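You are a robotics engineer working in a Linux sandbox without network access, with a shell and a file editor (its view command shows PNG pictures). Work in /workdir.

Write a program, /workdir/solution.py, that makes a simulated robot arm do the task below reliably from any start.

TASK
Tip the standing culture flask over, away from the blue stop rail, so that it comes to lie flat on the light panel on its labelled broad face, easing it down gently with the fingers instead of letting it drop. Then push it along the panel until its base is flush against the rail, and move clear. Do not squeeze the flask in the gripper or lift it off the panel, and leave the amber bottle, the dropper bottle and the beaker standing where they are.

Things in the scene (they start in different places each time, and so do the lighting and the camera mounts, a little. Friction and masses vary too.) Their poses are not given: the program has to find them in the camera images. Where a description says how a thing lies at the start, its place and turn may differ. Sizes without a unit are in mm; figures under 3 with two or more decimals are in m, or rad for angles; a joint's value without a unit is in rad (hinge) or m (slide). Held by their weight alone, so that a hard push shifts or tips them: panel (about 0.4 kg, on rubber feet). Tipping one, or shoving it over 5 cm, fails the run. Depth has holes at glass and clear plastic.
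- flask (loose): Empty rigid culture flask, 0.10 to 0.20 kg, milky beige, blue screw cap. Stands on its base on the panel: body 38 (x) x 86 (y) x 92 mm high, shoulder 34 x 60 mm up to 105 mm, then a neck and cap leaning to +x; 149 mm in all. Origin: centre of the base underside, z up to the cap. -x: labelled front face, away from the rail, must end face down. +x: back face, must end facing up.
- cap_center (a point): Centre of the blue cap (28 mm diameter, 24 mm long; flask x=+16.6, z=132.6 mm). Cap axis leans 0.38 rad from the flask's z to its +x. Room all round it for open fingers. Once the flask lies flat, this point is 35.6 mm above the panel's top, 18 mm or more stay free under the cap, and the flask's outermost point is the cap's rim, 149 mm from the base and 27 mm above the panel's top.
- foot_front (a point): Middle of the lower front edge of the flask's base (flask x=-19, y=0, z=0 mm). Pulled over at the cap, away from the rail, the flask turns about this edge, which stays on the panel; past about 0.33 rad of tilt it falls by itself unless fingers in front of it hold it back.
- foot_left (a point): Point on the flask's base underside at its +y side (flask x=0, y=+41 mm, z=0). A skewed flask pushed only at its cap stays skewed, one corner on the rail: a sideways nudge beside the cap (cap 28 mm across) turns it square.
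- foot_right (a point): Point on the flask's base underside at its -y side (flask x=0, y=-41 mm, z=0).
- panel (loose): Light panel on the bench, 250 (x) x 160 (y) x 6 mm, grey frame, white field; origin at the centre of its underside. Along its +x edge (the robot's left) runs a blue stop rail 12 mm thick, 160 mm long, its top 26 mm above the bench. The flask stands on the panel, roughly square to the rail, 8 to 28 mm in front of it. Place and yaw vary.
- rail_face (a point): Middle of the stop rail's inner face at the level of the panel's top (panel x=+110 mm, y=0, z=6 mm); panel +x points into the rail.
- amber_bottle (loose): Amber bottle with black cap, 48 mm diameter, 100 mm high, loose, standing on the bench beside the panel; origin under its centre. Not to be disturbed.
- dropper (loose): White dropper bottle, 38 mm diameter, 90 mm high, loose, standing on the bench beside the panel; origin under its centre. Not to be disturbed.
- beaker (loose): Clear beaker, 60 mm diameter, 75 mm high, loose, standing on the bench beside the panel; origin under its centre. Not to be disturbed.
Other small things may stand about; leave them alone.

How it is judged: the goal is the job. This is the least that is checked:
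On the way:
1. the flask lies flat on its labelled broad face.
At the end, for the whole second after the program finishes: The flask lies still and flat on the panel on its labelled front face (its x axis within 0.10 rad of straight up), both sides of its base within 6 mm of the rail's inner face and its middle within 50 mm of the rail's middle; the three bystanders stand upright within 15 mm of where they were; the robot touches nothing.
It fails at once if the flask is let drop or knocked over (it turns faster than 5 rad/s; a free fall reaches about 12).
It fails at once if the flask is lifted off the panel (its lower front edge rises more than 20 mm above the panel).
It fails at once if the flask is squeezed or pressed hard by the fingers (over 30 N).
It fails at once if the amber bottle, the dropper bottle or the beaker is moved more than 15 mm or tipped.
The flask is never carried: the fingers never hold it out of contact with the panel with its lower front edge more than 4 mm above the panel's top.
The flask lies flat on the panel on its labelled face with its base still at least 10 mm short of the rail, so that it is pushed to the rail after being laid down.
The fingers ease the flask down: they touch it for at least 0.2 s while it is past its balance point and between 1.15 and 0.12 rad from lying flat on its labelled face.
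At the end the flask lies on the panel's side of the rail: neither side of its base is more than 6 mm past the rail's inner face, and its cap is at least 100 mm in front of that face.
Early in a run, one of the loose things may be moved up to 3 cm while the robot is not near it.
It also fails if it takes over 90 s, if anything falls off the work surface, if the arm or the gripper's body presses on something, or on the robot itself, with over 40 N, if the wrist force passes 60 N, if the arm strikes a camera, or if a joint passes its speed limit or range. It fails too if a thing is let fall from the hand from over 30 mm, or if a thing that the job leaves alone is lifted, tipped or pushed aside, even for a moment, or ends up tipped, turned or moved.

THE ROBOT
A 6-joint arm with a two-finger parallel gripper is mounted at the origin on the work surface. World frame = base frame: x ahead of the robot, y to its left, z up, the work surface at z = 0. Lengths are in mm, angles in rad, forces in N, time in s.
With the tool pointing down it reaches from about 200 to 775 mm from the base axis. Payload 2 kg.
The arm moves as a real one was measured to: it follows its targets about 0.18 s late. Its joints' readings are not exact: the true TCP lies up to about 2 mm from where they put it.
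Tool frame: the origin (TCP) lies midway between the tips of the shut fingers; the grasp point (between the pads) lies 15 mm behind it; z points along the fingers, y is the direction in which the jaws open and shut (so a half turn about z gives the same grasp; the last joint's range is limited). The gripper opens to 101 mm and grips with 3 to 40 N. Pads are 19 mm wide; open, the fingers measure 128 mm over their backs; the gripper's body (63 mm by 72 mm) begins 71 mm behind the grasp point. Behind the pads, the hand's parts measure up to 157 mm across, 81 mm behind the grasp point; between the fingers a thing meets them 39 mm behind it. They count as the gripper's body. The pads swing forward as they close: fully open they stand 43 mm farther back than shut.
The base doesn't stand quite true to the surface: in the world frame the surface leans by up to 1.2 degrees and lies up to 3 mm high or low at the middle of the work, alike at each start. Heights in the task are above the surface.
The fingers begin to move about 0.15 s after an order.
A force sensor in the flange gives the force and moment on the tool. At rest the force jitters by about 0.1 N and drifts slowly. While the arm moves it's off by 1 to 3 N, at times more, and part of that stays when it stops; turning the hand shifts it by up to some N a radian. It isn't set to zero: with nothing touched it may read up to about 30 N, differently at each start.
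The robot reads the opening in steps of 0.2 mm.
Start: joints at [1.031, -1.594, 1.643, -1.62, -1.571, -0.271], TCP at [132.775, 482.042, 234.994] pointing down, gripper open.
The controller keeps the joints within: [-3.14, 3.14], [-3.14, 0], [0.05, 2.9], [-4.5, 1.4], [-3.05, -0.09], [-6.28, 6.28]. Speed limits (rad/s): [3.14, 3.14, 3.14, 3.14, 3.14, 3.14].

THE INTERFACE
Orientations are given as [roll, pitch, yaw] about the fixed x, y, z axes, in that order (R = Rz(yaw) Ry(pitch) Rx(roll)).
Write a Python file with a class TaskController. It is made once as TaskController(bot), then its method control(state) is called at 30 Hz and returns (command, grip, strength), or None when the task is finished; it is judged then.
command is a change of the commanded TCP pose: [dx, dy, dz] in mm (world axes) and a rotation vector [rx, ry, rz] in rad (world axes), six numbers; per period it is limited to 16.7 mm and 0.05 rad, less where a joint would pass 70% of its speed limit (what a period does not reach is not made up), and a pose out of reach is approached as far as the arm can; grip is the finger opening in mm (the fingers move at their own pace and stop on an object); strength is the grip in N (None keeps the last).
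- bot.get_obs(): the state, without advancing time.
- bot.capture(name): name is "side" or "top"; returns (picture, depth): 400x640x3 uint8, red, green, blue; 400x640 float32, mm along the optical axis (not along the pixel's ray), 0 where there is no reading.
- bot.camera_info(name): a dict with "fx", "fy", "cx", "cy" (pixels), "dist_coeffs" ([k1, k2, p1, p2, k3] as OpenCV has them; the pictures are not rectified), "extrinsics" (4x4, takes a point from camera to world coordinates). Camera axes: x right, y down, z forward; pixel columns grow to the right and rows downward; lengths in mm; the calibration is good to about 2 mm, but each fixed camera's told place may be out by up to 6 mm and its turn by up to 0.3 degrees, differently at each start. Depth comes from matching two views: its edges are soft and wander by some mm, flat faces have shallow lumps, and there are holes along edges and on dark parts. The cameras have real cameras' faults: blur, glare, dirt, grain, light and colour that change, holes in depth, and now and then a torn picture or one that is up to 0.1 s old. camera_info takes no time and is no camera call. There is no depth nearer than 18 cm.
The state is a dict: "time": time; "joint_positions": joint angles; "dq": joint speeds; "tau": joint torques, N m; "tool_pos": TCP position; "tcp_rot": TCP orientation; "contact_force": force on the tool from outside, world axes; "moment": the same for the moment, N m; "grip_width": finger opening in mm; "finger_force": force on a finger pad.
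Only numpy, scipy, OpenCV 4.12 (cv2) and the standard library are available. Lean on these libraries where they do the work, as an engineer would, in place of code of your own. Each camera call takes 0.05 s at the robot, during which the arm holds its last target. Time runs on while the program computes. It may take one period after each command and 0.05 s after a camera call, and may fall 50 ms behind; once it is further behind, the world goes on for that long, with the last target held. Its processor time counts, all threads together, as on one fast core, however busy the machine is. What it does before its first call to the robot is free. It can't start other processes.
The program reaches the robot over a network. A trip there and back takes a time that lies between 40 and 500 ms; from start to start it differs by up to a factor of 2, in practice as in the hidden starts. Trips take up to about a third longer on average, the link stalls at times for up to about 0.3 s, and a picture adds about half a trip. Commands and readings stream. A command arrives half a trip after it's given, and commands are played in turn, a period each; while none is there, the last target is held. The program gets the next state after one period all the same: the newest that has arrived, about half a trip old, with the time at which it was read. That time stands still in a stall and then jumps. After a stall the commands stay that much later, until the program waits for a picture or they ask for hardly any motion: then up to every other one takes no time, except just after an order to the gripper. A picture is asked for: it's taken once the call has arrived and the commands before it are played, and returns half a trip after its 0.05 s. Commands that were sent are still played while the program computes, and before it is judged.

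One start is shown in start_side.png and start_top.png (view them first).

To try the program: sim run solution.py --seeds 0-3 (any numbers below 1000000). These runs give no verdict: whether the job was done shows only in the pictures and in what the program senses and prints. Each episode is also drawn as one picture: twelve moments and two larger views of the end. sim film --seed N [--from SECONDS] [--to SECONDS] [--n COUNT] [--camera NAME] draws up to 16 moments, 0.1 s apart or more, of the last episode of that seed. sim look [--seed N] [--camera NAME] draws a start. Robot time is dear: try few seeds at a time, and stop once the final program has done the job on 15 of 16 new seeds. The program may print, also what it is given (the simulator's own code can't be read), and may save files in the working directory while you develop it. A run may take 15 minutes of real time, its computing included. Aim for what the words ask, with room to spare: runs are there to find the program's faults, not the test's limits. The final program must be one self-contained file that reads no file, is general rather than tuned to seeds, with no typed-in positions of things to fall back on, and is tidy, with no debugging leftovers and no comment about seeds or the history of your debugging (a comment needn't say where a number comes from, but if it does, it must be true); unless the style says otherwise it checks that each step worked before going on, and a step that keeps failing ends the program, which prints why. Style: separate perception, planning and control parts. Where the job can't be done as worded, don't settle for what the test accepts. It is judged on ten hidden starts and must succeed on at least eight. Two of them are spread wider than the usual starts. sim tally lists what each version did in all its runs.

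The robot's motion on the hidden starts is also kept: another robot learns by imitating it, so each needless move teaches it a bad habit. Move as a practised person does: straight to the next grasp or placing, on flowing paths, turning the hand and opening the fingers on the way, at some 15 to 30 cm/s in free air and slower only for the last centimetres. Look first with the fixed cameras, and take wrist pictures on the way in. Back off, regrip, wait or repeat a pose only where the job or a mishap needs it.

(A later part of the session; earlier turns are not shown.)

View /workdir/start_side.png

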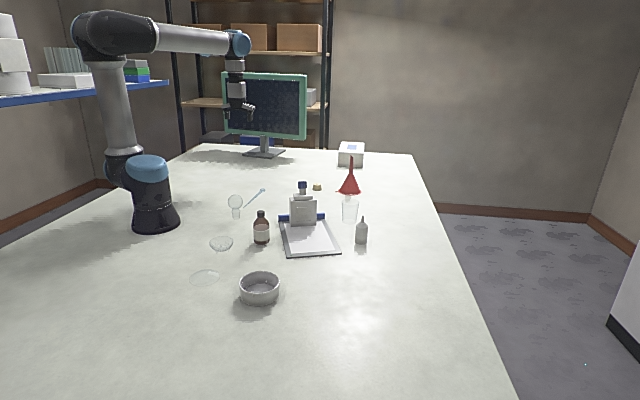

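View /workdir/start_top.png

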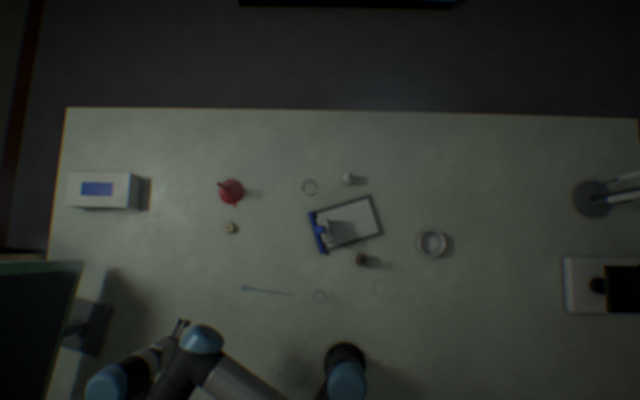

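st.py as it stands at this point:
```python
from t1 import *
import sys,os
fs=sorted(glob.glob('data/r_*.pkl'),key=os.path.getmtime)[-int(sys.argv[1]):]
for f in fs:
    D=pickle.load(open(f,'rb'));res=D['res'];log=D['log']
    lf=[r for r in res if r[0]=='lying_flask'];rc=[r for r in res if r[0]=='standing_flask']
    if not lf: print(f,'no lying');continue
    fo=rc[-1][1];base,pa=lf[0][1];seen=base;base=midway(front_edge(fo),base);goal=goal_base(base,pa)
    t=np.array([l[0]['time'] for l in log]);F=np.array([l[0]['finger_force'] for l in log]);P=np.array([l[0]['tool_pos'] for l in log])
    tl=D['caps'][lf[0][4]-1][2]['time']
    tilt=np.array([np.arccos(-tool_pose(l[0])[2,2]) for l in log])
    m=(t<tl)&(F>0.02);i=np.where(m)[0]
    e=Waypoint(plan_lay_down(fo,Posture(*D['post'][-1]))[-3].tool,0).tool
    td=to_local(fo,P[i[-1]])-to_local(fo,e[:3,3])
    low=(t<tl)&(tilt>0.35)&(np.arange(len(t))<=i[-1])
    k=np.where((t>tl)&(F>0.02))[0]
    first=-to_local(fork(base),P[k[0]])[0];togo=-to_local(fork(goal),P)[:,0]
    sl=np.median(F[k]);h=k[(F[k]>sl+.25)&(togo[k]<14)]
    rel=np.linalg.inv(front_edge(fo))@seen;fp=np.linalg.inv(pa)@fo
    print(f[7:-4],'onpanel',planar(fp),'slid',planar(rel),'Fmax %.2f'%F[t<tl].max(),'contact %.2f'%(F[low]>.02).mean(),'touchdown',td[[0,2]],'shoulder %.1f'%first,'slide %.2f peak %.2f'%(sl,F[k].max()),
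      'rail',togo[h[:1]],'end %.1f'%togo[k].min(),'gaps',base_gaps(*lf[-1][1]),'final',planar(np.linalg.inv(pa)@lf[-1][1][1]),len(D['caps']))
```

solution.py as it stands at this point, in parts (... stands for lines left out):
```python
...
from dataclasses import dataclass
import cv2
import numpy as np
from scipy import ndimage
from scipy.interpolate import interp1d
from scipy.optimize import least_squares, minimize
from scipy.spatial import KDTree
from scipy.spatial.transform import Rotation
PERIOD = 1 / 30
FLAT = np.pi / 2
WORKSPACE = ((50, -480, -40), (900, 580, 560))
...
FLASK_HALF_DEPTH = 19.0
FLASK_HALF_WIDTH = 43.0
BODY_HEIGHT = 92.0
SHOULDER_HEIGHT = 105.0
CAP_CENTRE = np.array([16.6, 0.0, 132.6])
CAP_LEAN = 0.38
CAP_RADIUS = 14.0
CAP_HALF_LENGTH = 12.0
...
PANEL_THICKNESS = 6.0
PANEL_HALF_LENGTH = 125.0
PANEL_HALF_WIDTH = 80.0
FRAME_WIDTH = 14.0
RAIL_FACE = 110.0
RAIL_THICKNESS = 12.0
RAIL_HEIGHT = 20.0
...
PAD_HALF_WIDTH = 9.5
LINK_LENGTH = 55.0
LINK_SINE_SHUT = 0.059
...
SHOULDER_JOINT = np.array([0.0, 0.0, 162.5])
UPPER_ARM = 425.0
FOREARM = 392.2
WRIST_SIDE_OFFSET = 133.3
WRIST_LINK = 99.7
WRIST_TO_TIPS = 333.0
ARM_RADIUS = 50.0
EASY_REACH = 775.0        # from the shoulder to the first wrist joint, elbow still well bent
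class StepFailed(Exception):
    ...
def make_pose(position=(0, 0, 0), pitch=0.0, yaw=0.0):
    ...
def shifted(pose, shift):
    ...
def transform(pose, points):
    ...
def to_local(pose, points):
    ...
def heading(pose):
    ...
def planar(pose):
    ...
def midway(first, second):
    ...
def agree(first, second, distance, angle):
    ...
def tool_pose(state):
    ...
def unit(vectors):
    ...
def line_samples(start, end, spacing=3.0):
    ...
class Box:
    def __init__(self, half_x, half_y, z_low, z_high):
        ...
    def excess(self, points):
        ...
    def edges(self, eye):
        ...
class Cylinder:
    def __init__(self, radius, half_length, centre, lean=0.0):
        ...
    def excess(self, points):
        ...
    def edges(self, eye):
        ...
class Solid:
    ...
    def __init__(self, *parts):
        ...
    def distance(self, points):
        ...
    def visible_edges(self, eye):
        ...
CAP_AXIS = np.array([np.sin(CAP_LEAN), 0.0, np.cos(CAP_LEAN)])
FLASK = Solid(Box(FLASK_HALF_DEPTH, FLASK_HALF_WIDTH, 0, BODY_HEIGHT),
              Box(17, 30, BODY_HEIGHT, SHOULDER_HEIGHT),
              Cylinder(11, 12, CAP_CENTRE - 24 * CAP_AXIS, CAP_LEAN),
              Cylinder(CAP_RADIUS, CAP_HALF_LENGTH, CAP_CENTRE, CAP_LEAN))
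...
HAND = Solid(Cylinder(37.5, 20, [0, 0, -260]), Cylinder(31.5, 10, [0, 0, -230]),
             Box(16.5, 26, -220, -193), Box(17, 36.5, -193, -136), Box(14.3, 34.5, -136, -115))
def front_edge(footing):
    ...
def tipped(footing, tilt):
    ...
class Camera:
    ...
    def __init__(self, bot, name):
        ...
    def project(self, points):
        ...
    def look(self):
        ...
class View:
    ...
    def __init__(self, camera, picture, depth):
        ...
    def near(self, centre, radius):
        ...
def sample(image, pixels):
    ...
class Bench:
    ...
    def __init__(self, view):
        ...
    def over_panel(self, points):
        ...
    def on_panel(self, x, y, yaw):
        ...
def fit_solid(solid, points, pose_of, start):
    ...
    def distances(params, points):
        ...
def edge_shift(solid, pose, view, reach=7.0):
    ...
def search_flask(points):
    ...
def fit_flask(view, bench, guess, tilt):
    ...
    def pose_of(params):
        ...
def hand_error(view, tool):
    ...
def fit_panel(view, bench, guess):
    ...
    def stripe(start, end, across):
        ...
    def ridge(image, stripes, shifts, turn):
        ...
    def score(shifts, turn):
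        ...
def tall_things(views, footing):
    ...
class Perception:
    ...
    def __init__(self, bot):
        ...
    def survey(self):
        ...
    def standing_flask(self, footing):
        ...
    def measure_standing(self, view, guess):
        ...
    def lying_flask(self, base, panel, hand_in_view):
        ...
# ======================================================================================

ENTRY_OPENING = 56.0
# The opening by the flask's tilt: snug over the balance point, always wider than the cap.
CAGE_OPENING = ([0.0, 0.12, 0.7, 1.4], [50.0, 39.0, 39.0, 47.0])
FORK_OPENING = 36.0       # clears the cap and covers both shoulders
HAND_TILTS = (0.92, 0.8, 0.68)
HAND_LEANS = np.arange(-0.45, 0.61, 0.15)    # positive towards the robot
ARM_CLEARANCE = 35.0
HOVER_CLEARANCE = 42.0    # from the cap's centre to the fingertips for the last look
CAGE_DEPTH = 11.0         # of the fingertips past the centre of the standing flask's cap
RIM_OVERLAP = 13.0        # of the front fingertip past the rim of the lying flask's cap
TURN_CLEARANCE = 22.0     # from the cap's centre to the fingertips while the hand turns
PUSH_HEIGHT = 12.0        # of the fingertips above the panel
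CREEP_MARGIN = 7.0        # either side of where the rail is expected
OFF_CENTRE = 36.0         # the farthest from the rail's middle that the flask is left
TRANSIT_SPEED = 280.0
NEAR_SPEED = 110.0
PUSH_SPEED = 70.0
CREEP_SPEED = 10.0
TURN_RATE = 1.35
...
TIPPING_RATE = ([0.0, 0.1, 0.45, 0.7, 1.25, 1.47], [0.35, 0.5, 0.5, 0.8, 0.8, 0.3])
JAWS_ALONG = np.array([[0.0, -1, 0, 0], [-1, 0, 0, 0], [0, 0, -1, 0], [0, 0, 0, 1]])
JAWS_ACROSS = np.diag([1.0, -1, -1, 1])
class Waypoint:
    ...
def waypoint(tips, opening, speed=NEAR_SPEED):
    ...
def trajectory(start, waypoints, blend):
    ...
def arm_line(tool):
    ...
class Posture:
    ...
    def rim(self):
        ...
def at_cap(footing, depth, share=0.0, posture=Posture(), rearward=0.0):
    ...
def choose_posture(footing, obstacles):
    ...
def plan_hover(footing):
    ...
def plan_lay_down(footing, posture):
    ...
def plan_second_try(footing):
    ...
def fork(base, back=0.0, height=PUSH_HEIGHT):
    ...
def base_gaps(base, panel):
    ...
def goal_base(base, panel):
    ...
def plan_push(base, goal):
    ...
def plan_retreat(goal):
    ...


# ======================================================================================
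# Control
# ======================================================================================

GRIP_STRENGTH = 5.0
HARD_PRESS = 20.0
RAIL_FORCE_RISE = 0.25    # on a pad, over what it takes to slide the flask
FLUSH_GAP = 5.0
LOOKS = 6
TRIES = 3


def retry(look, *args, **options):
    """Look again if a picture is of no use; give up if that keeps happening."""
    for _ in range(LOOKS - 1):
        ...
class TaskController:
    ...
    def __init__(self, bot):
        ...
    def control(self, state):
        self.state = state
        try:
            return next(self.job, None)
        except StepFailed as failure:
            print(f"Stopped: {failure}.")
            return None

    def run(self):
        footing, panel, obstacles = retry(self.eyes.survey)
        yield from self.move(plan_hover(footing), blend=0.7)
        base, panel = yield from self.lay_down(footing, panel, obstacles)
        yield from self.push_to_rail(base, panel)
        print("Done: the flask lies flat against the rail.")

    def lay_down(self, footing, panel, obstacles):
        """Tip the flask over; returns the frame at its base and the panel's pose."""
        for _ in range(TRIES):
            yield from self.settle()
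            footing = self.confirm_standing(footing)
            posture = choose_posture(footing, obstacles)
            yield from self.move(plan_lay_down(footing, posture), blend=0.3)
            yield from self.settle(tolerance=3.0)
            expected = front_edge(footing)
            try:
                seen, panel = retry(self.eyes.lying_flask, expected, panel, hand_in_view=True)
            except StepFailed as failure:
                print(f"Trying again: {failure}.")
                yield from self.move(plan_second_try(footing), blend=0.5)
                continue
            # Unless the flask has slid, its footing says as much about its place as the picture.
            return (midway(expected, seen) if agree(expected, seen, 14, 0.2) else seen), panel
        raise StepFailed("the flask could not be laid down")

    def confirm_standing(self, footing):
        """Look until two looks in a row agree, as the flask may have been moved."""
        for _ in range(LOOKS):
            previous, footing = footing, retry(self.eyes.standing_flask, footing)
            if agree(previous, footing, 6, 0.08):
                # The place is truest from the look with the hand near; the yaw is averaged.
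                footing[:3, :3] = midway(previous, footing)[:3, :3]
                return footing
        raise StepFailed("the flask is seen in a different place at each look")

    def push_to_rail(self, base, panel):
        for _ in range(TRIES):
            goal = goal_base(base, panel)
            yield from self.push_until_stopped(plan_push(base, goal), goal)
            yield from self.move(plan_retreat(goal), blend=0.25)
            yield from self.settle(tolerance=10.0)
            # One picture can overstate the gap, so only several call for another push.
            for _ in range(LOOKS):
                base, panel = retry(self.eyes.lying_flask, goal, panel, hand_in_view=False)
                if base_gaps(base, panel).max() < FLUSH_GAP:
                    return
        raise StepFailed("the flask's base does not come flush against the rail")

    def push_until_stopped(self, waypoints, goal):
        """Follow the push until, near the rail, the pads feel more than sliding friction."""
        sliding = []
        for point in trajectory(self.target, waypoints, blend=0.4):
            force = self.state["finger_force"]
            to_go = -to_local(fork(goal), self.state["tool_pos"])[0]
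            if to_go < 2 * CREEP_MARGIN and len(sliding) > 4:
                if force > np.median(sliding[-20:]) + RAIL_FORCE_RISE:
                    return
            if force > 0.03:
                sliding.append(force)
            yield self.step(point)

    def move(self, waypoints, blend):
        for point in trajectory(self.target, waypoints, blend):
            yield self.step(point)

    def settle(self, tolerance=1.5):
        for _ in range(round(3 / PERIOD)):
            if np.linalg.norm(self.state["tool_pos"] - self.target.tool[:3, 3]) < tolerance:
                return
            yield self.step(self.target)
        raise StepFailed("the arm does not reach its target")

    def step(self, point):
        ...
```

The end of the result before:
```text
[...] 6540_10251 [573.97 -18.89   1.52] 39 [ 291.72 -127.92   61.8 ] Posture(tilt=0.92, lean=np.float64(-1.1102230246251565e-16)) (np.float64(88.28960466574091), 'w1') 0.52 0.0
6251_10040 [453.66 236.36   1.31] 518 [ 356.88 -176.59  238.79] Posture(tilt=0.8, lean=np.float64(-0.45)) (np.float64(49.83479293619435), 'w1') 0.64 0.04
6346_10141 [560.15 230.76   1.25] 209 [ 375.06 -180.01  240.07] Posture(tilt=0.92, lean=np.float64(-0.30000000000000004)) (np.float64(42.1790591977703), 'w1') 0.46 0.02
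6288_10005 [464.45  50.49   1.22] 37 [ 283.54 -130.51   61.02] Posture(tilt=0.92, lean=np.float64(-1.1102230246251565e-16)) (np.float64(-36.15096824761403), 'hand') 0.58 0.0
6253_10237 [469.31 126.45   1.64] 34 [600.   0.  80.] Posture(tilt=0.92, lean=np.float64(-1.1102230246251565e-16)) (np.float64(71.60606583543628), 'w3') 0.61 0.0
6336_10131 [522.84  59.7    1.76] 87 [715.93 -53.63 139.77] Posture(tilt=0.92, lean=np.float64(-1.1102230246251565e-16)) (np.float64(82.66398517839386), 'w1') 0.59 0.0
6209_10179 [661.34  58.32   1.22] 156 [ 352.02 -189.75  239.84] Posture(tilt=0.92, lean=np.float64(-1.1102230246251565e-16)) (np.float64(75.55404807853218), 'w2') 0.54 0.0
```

```bash
cd /workdir; sed -i 's/^HAND_LEANS = np.arange(-0.45, 0.61, 0.15)   /HAND_LEANS = (0.0, 0.15, -0.15, 0.3, -0.3, 0.45, -0.45, 0.6) /' solution.py; cat solution.py tail.py > dev.py
(cat dev.py; echo '_force=Posture(0.68,-0.3)') > dev2.py
(cat dev.py; cat <<'E'
_force=Posture(0.8,0.6)
_sv=Perception.survey
def _s2(s):
    f,p,o=_sv(s); return shifted(f,[22,-20,0]),shifted(p,[22,-20,0]),o
Perception.survey=_s2
E
) > dev3.py
for a in "dev.py --seeds 18" "dev.py --seeds 30" "dev2.py --seeds 25" "dev3.py --seeds 26"; do sim run $a; done; python3 st.py 4; python3 ov.py 4
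```

View /workdir/v.png

```text
seed 18: ran (15.07 s, 0.47 s of it while the program computed)
  peaks (forces smoothed over 0.04 s; joint_speed as a share of its limit): {'wrist_N': 2.3, 'joint_speed': 0.22}
  printed:
      0.49 survey [[453.7, 236.4, 4.2, 1.312], [435.3, 155.6, 5.6, 1.263]] [ 2.  -5.3  8.2] [0. 0. 0.]
      3.54 standing_flask [[455.3, 233.5, 5.5, 1.303]] [ 0.3 -3.8  7.4] [0. 0. 0.]
    Looking again: the top camera does not show the flask lying flat on the panel.
      8.12 lying_flask [[449.5, 217.4, 6.4, 1.291], [432.5, 153.2, 5.7, 1.261]] [ 0.3 -3.8  7.4] [ 1.3  0.2 -0.1]
      13.72 lying_flask [[467.9, 264.2, 7.1, 1.225], [434.0, 158.1, 5.7, 1.256]] [ 0.3 -3.8  7.4] [ 1.3  0.2 -0.1]
    Done: the flask lies flat against the rail.
      key 6251_10040 F484 H610 P0.90 F501 H575 Posture(tilt=0.8, lean=-0.45) obst 518 max 238 H620 F52 H583 F323 P0.99 F422 P0.68
seed 18 drawn, picture: /workdir/pics/film_20_18.png
1 run
seed 30: ran (15.12 s, 0.49 s of it while the program computed)
  peaks (forces smoothed over 0.04 s; joint_speed as a share of its limit): {'wrist_N': 1.72, 'joint_speed': 0.25}
  printed:
      0.50 survey [[629.3, 57.8, 2.2, 1.562], [645.1, -22.6, 3.2, 1.646]] [ 1.8 -3.1  1.5] [0. 0. 0.]
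      3.95 standing_flask [[628.2, 56.6, 3.4, 1.554]] [ 3.  -2.8  0.7] [0. 0. 0.]
      8.19 lying_flask [[628.9, 38.6, 4.3, 1.598], [651.5, -21.0, 3.8, 1.651]] [ 3.  -2.8  0.7] [-5.5 -1.6 -0.6]
      13.79 lying_flask [[620.8, 91.8, 4.7, 1.685], [651.0, -17.4, 3.8, 1.636]] [ 3.  -2.8  0.7] [-5.5 -1.6 -0.6]
    Done: the flask lies flat against the rail.
      key 6542_9988 F670 H528 P1.05 F667 H721 Posture(tilt=0.92, lean=0.0) obst 91 max 241 H648 F528 P1.08 F523 P0.90
seed 30 drawn, picture: /workdir/pics/film_21_30.png
1 run
seed 25: ran (15.5 s, 0.42 s of it while the program computed)
  peaks (forces smoothed over 0.04 s; joint_speed as a share of its limit): {'wrist_N': 2.1, 'joint_speed': 0.3}
  printed:
      0.47 survey [[564.2, -26.9, 0.9, 1.493], [542.1, -89.8, -1.3, 1.475]] [2.5 8.5 5.4] [0. 0. 0.]
      4.06 standing_flask [[566.2, -24.1, 2.0, 1.471]] [0.9 6.  4.3] [0. 0. 0.]
      8.57 lying_flask [[568.3, -42.2, 3.8, 1.469], [545.9, -88.3, 3.6, 1.478]] [0.9 6.  4.3] [-4.  -2.  -4.9]
      14.16 lying_flask [[575.6, 24.6, 4.1, 1.49], [546.1, -84.0, 3.6, 1.485]] [0.9 6.  4.3] [-4.  -2.  -4.9]
    Done: the flask lies flat against the rail.
      key 6403_10135 F778 H512 P0.97 F751 H851 Posture(tilt=0.68, lean=-0.3) obst 73 max 99 H639 F478 P0.89 F543 P0.82
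seed 25 drawn, picture: /workdir/pics/film_22_25.png
1 run
seed 26: ran (15.47 s, 0.68 s of it while the program computed)
  peaks (forces smoothed over 0.04 s; joint_speed as a share of its limit): {'wrist_N': 2.27, 'joint_speed': 0.28}
  printed:
      0.40 survey [[646.3, 144.7, 5.7, 1.727], [656.8, 64.8, -0.8, 1.738]] [-1.4 -6.9  0.6] [0. 0. 0.]
      3.78 standing_flask [[647.4, 142.8, 3.5, 1.673]] [-2.5 -6.2  2.3] [0. 0. 0.]
      4.01 standing_flask [[648.2, 143.1, 4.3, 1.709]] [-2.6 -6.1  1.9] [0. 0. 0.]
      8.56 lying_flask [[655.1, 125.4, 5.1, 1.654], [665.1, 65.2, 4.6, 1.736]] [-2.6 -6.1  1.9] [-7.7 -1.  -5.4]
      14.15 lying_flask [[642.4, 177.2, 5.7, 1.753], [663.0, 68.6, 4.6, 1.726]] [-2.6 -6.1  1.9] [-7.7 -1.  -5.4]
    Done: the flask lies flat against the rail.
      key 6213_9988 F583 H532 P1.05 F581 H719 F590 H680 Posture(tilt=0.8, lean=0.6) obst 10 max 104 H577 F455 P1.03 F503 P0.75
seed 26 drawn, picture: /workdir/pics/film_23_26.png
1 run
6251_10040 onpanel [83.47  2.71  0.05] slid [ 1.93  1.38 -0.02] Fmax 0.39 contact 1.00 touchdown [0.02 2.9 ] shoulder 2.2 slide 0.24 peak 1.19 rail [-1.24] end -3.6 gaps [-2.74 -0.06] final [ 5.19  0.07 -0.  ] 6
6542_9988 onpanel [79.27 17.   -0.09] slid [ 1.02 -0.94  0.04] Fmax 0.26 contact 1.00 touchdown [0.6  3.48] shoulder -0.5 slide 0.20 peak 1.04 rail [-1.81] end -3.4 gaps [ 1.14 -3.04] final [ 3.66  0.18 -0.02] 5
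6403_10135 onpanel [ 65.79 -14.25   0.  ] slid [ 1.22 -3.67 -0.01] Fmax 0.22 contact 1.00 touchdown [0.76 3.94] shoulder 2.1 slide 0.18 peak 1.07 rail [-0.01] end -2.0 gaps [-0.49 -0.9 ] final [4.35 0.14 0.01] 5
6213_9988 onpanel [79.54  3.94 -0.04] slid [ 0.63 -4.77 -0.04] Fmax 0.35 contact 1.00 touchdown [-0.52  2.26] shoulder -0.1 slide 0.27 peak 1.12 rail [-0.63] end -2.1 gaps [ 0.65 -1.64] final [ 3.67  1.53 -0.01] 6
```

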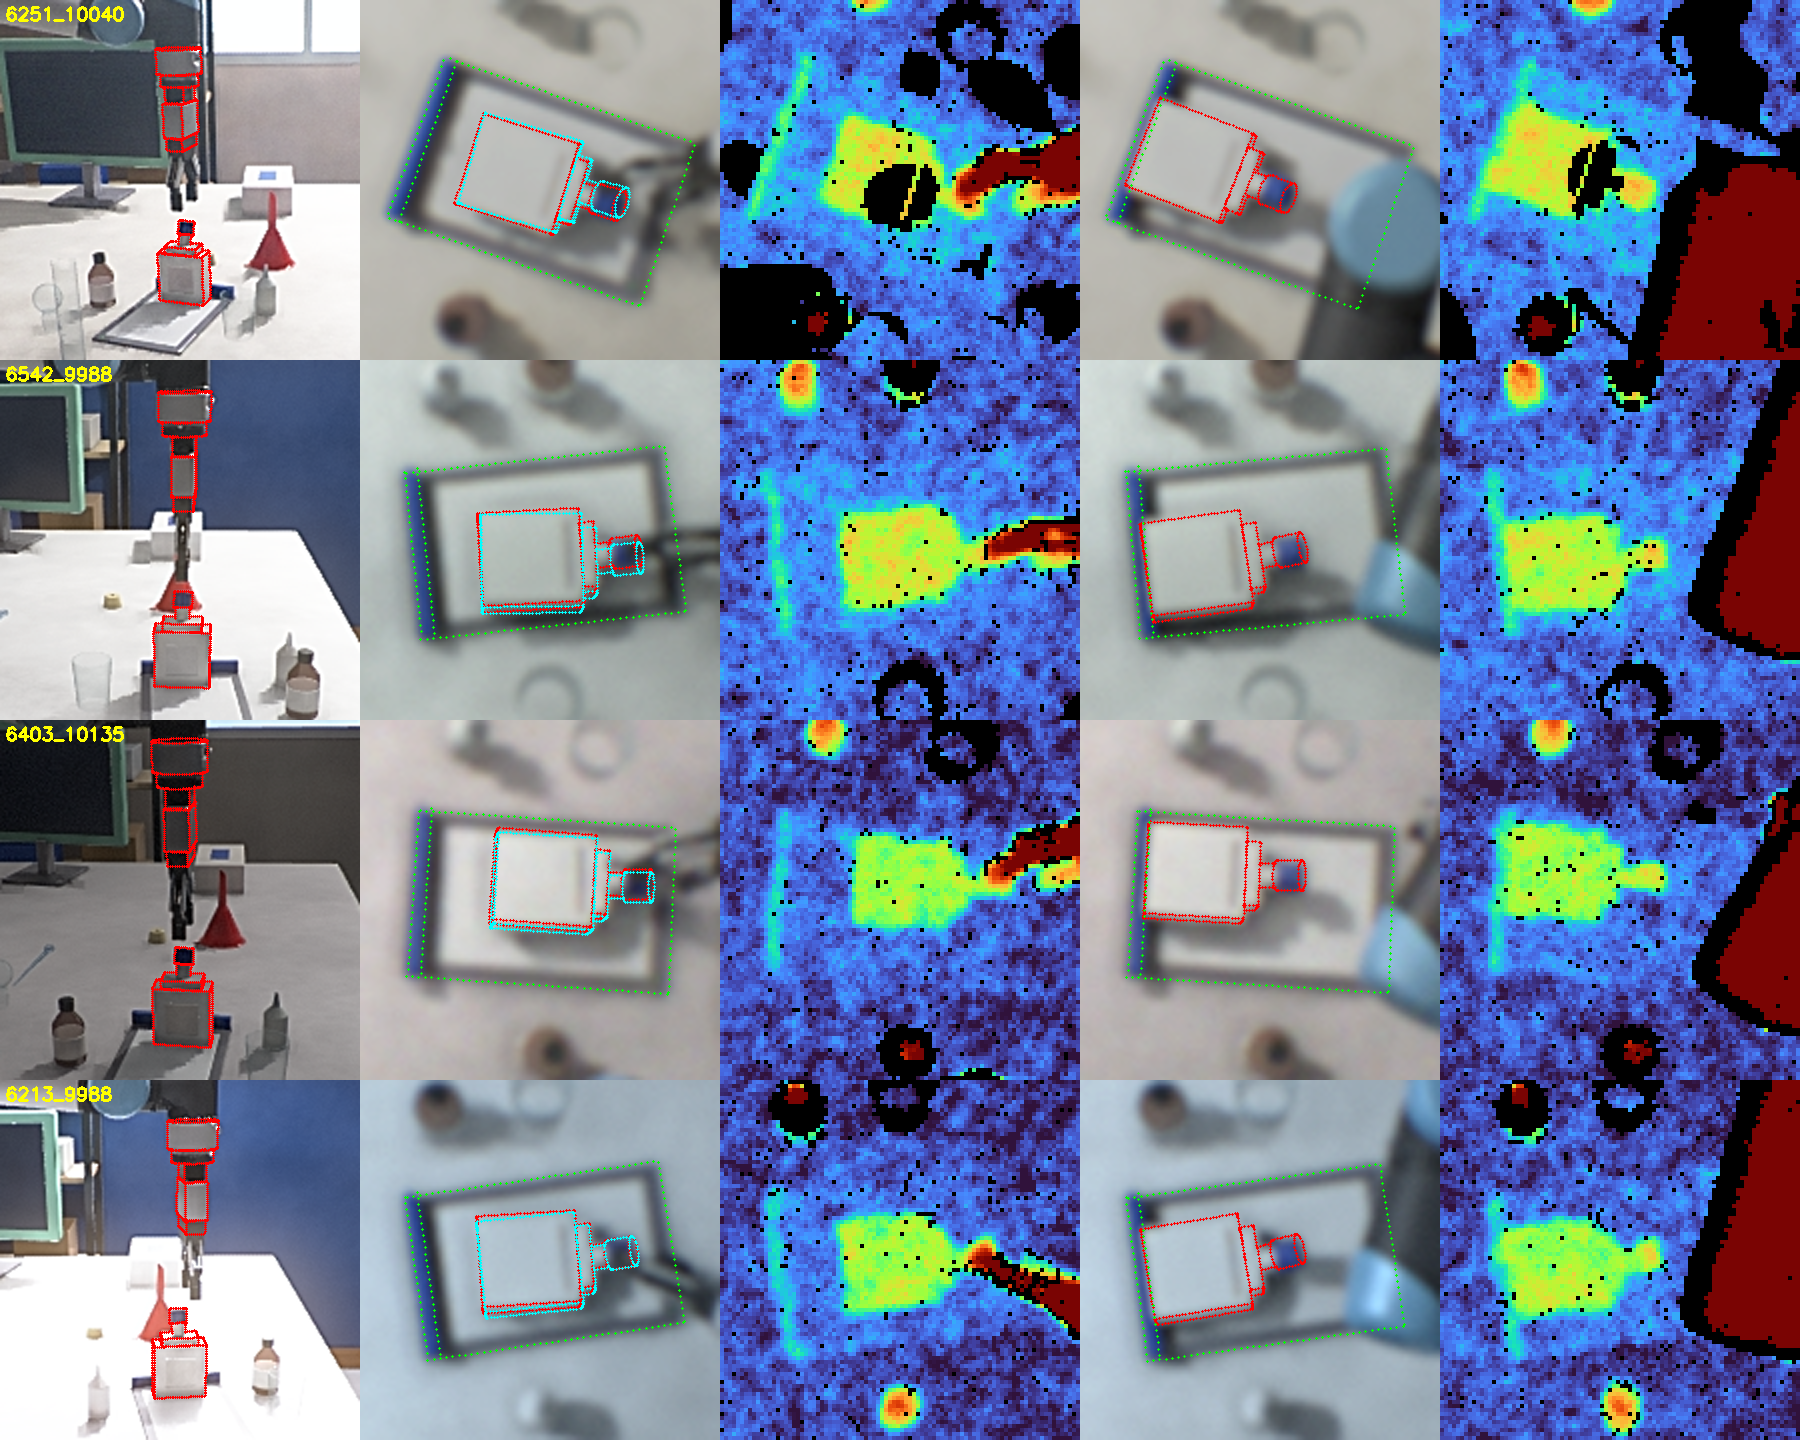

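```bash
cd /workdir; python3 - <<'E'
s=open('solution.py').read()
def rep(a,b):
    global s
    assert s.count(a)==1,a
    s=s.replace(a,b)
a=s.index("    def run(self):");b=s.index("    def confirm_standing(")
s=s[:a]+'''    def run(self):
        footing, panel, obstacles = retry(self.eyes.survey)
        yield from self.move(plan_hover(footing), blend=0.7)
        base, panel = yield from self.lay_down(footing, panel, obstacles)
        yield from self.push_to_rail(base, panel)

    def lay_down(self, footing, panel, obstacles):
        """Tip the flask over; returns the frame at its base and the panel's pose."""
        for _ in range(TRIES):
            yield from self.settle()
            footing = self.confirm_standing(footing)
            path = plan_lay_down(footing, choose_posture(footing, obstacles))
            carried = yield from self.ease_down(path)
            if carried > LEAST_CARRY:
                break
            print("Trying again: the fingers did not feel the cap on the way down.")
            yield from self.move(plan_second_try(footing), blend=0.5)
        else:
            raise StepFailed("the fingers keep missing the cap")
        yield from self.settle(tolerance=3.0)
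        expected = front_edge(footing)
        base, panel = retry(self.eyes.lying_flask, expected, panel, hand_in_view=True)
        # Unless the flask has slid, its footing says as much about its place as the picture.
        if agree(expected, base, 14, 0.2):
            base = midway(expected, base)
        print(f"Laid down: carried on the pad for {carried:.1f} s, "
              f"base {base_gaps(base, panel).min():.0f} mm from the rail.")
        return base, panel

    def ease_down(self, waypoints):
        """Follow the arc; returns how long a pad bore the flask past its balance point."""
        carried = 0.0
        for point in trajectory(self.target, waypoints, blend=0.3):
            hand_tilt = np.arccos(np.clip(-tool_pose(self.state)[2, 2], -1, 1))
            if hand_tilt > PAST_BALANCE and self.state["finger_force"] > TOUCH:
                carried += PERIOD
            yield self.step(point)
        return carried

'''+s[b:]
a=s.index("    def push_to_rail(");b=s.index("    def move(")
s=s[:a]+'''    def push_to_rail(self, base, panel):
        for _ in range(TRIES):
            goal = goal_base(base, panel)
            felt = yield from self.push_until_stopped(plan_push(base, goal), goal)
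            yield from self.move(plan_retreat(goal), blend=0.25)
            yield from self.settle(tolerance=10.0)
            # One picture can overstate the gap, so only several call for another push.
            for _ in range(LOOKS):
                base, panel = retry(self.eyes.lying_flask, goal, panel, hand_in_view=False)
                gap = base_gaps(base, panel).max()
                if gap < FLUSH_GAP:
                    print(f"Done: rail {'felt' if felt else 'not felt'}, "
                          f"widest gap seen {max(gap, 0):.1f} mm.")
                    return
            print(f"Not flush: the base is {gap:.0f} mm from the rail.")
        raise StepFailed("the flask's base does not come flush against the rail")

    def push_until_stopped(self, waypoints, goal):
        """Follow the push; stops with True if near the rail the pads feel more than sliding."""
        sliding = []
        for point in trajectory(self.target, waypoints, blend=0.4):
            force = self.state["finger_force"]
            to_go = -to_local(fork(goal), self.state["tool_pos"])[0]
            if to_go < CREEP_MARGIN + 2 and len(sliding) > 4:
                if force > np.median(sliding[-20:]) + RAIL_FORCE_RISE:
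                    return True
            if force > TOUCH:
                sliding.append(force)
            yield self.step(point)
        return False

'''+s[b:]
rep("HARD_PRESS = 20.0\n","TOUCH = 0.03\nHARD_PRESS = 20.0\n")
rep("FLUSH_GAP = 5.0\n","PAST_BALANCE = 0.35       # hand tilt beyond which the flask needs holding back\nLEAST_CARRY = 0.3\nFLUSH_GAP = 4.0\n")
open('solution.py','w').write(s)
t=open('st.py').read().replace("'end %.1f'","'margin %.2f'%max(F[j]-np.median(F[k[k<j]][-20:]) for j in k[5:] if togo[j]<14 and (len(h)==0 or j<h[0]-1)),'end %.1f'");open('st.py','w').write(t)
E
python3 st.py 12 | grep -o 'slide.*end [-0-9.]*'
cat solution.py tail.py > dev.py
(cat dev.py; cat <<'E'
_pl=plan_lay_down;_n=[0,0]
def plan_lay_down(f,p):
    _n[0]+=1; return _pl(f@make_pose([0,36,4]) if _n[0]==1 else f,p)
_pp=plan_push
def plan_push(b,g):
    _n[1]+=1; return _pp(b,g)[:-2] if _n[1]==1 else _pp(b,g)
E
) > dev2.py; sim run dev2.py --seeds 27
```

```text
seed 27: ran (25.64 s, 1.2 s of it while the program computed)
  peaks (forces smoothed over 0.04 s; joint_speed as a share of its limit): {'wrist_N': 1.95, 'joint_speed': 0.42}
  printed:
      0.43 survey [[534.5, 120.7, 7.2, 1.393], [542.0, 32.4, 5.5, 1.44]] [ 1.1 -1.8 -4.7] [0. 0. 0.]
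      3.46 standing_flask [[537.6, 120.2, 3.5, 1.388]] [-2.2 -1.3 -0.9] [0. 0. 0.]
    Trying again: the fingers did not feel the cap on the way down.
      9.69 standing_flask [[536.6, 121.3, 4.0, 1.393]] [-1.1 -2.3 -1.4] [0. 0. 0.]
      14.11 lying_flask [[534.2, 101.2, 3.6, 1.391], [538.2, 36.3, 3.4, 1.442]] [-1.1 -2.3 -1.4] [ 4.4 -4.1  2.1]
    Laid down: carried on the pad for 1.6 s, base 43 mm from the rail.
      18.58 lying_flask [[537.6, 135.4, 3.6, 1.421], [538.6, 36.4, 3.4, 1.444]] [-1.1 -2.3 -1.4] [ 4.4 -4.1  2.1]
      18.88 lying_flask [[536.8, 134.5, 3.6, 1.433], [538.6, 36.4, 3.4, 1.444]] [-1.1 -2.3 -1.4] [ 4.4 -4.1  2.1]
      19.10 lying_flask [[538.7, 135.1, 3.6, 1.403], [538.6, 36.4, 3.4, 1.444]] [-1.1 -2.3 -1.4] [ 4.4 -4.1  2.1]
      19.35 lying_flask [[536.6, 135.3, 3.7, 1.431], [538.6, 36.4, 3.4, 1.444]] [-1.1 -2.3 -1.4] [ 4.4 -4.1  2.1]
      19.59 lying_flask [[534.5, 135.7, 3.6, 1.462], [538.5, 36.4, 3.4, 1.444]] [-1.1 -2.3 -1.4] [ 4.4 -4.1  2.1]
      19.85 lying_flask [[538.5, 135.2, 3.6, 1.41], [538.5, 36.4, 3.4, 1.444]] [-1.1 -2.3 -1.4] [ 4.4 -4.1  2.1]
    Not flush: the base is 13 mm from the rail.
      24.31 lying_flask [[540.8, 151.4, 3.7, 1.447], [538.7, 40.2, 3.4, 1.437]] [-1.1 -2.3 -1.4] [ 4.4 -4.1  2.1]
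    Done: rail felt, widest gap seen 0.0 mm.
      key 6159_10154 F652 H478 P1.00 F658 H754 Posture(tilt=0.92, lean=0.0) obst 43 max 65 F640 H762 Posture(tilt=0.92, lean=0.0) obst 43 max 65 H554 F495 P1.02 F521 P0.92 F480 P0.92 F578 P0.92 F505 P0.92 F501 P0.92 F503 P0.92 F557 P0.81
seed 27 drawn, picture: /workdir/pics/film_24_27.png
1 run
Traceback (most recent call last):
  File "/workdir/st.py", line 8, in <module>
    fo=rc[-1][1];base,pa=lf[0][1];seen=base;base=midway(front_edge(fo),base);goal=goal_base(base,pa)
       ~~^^^^
IndexError: list index out of range
```

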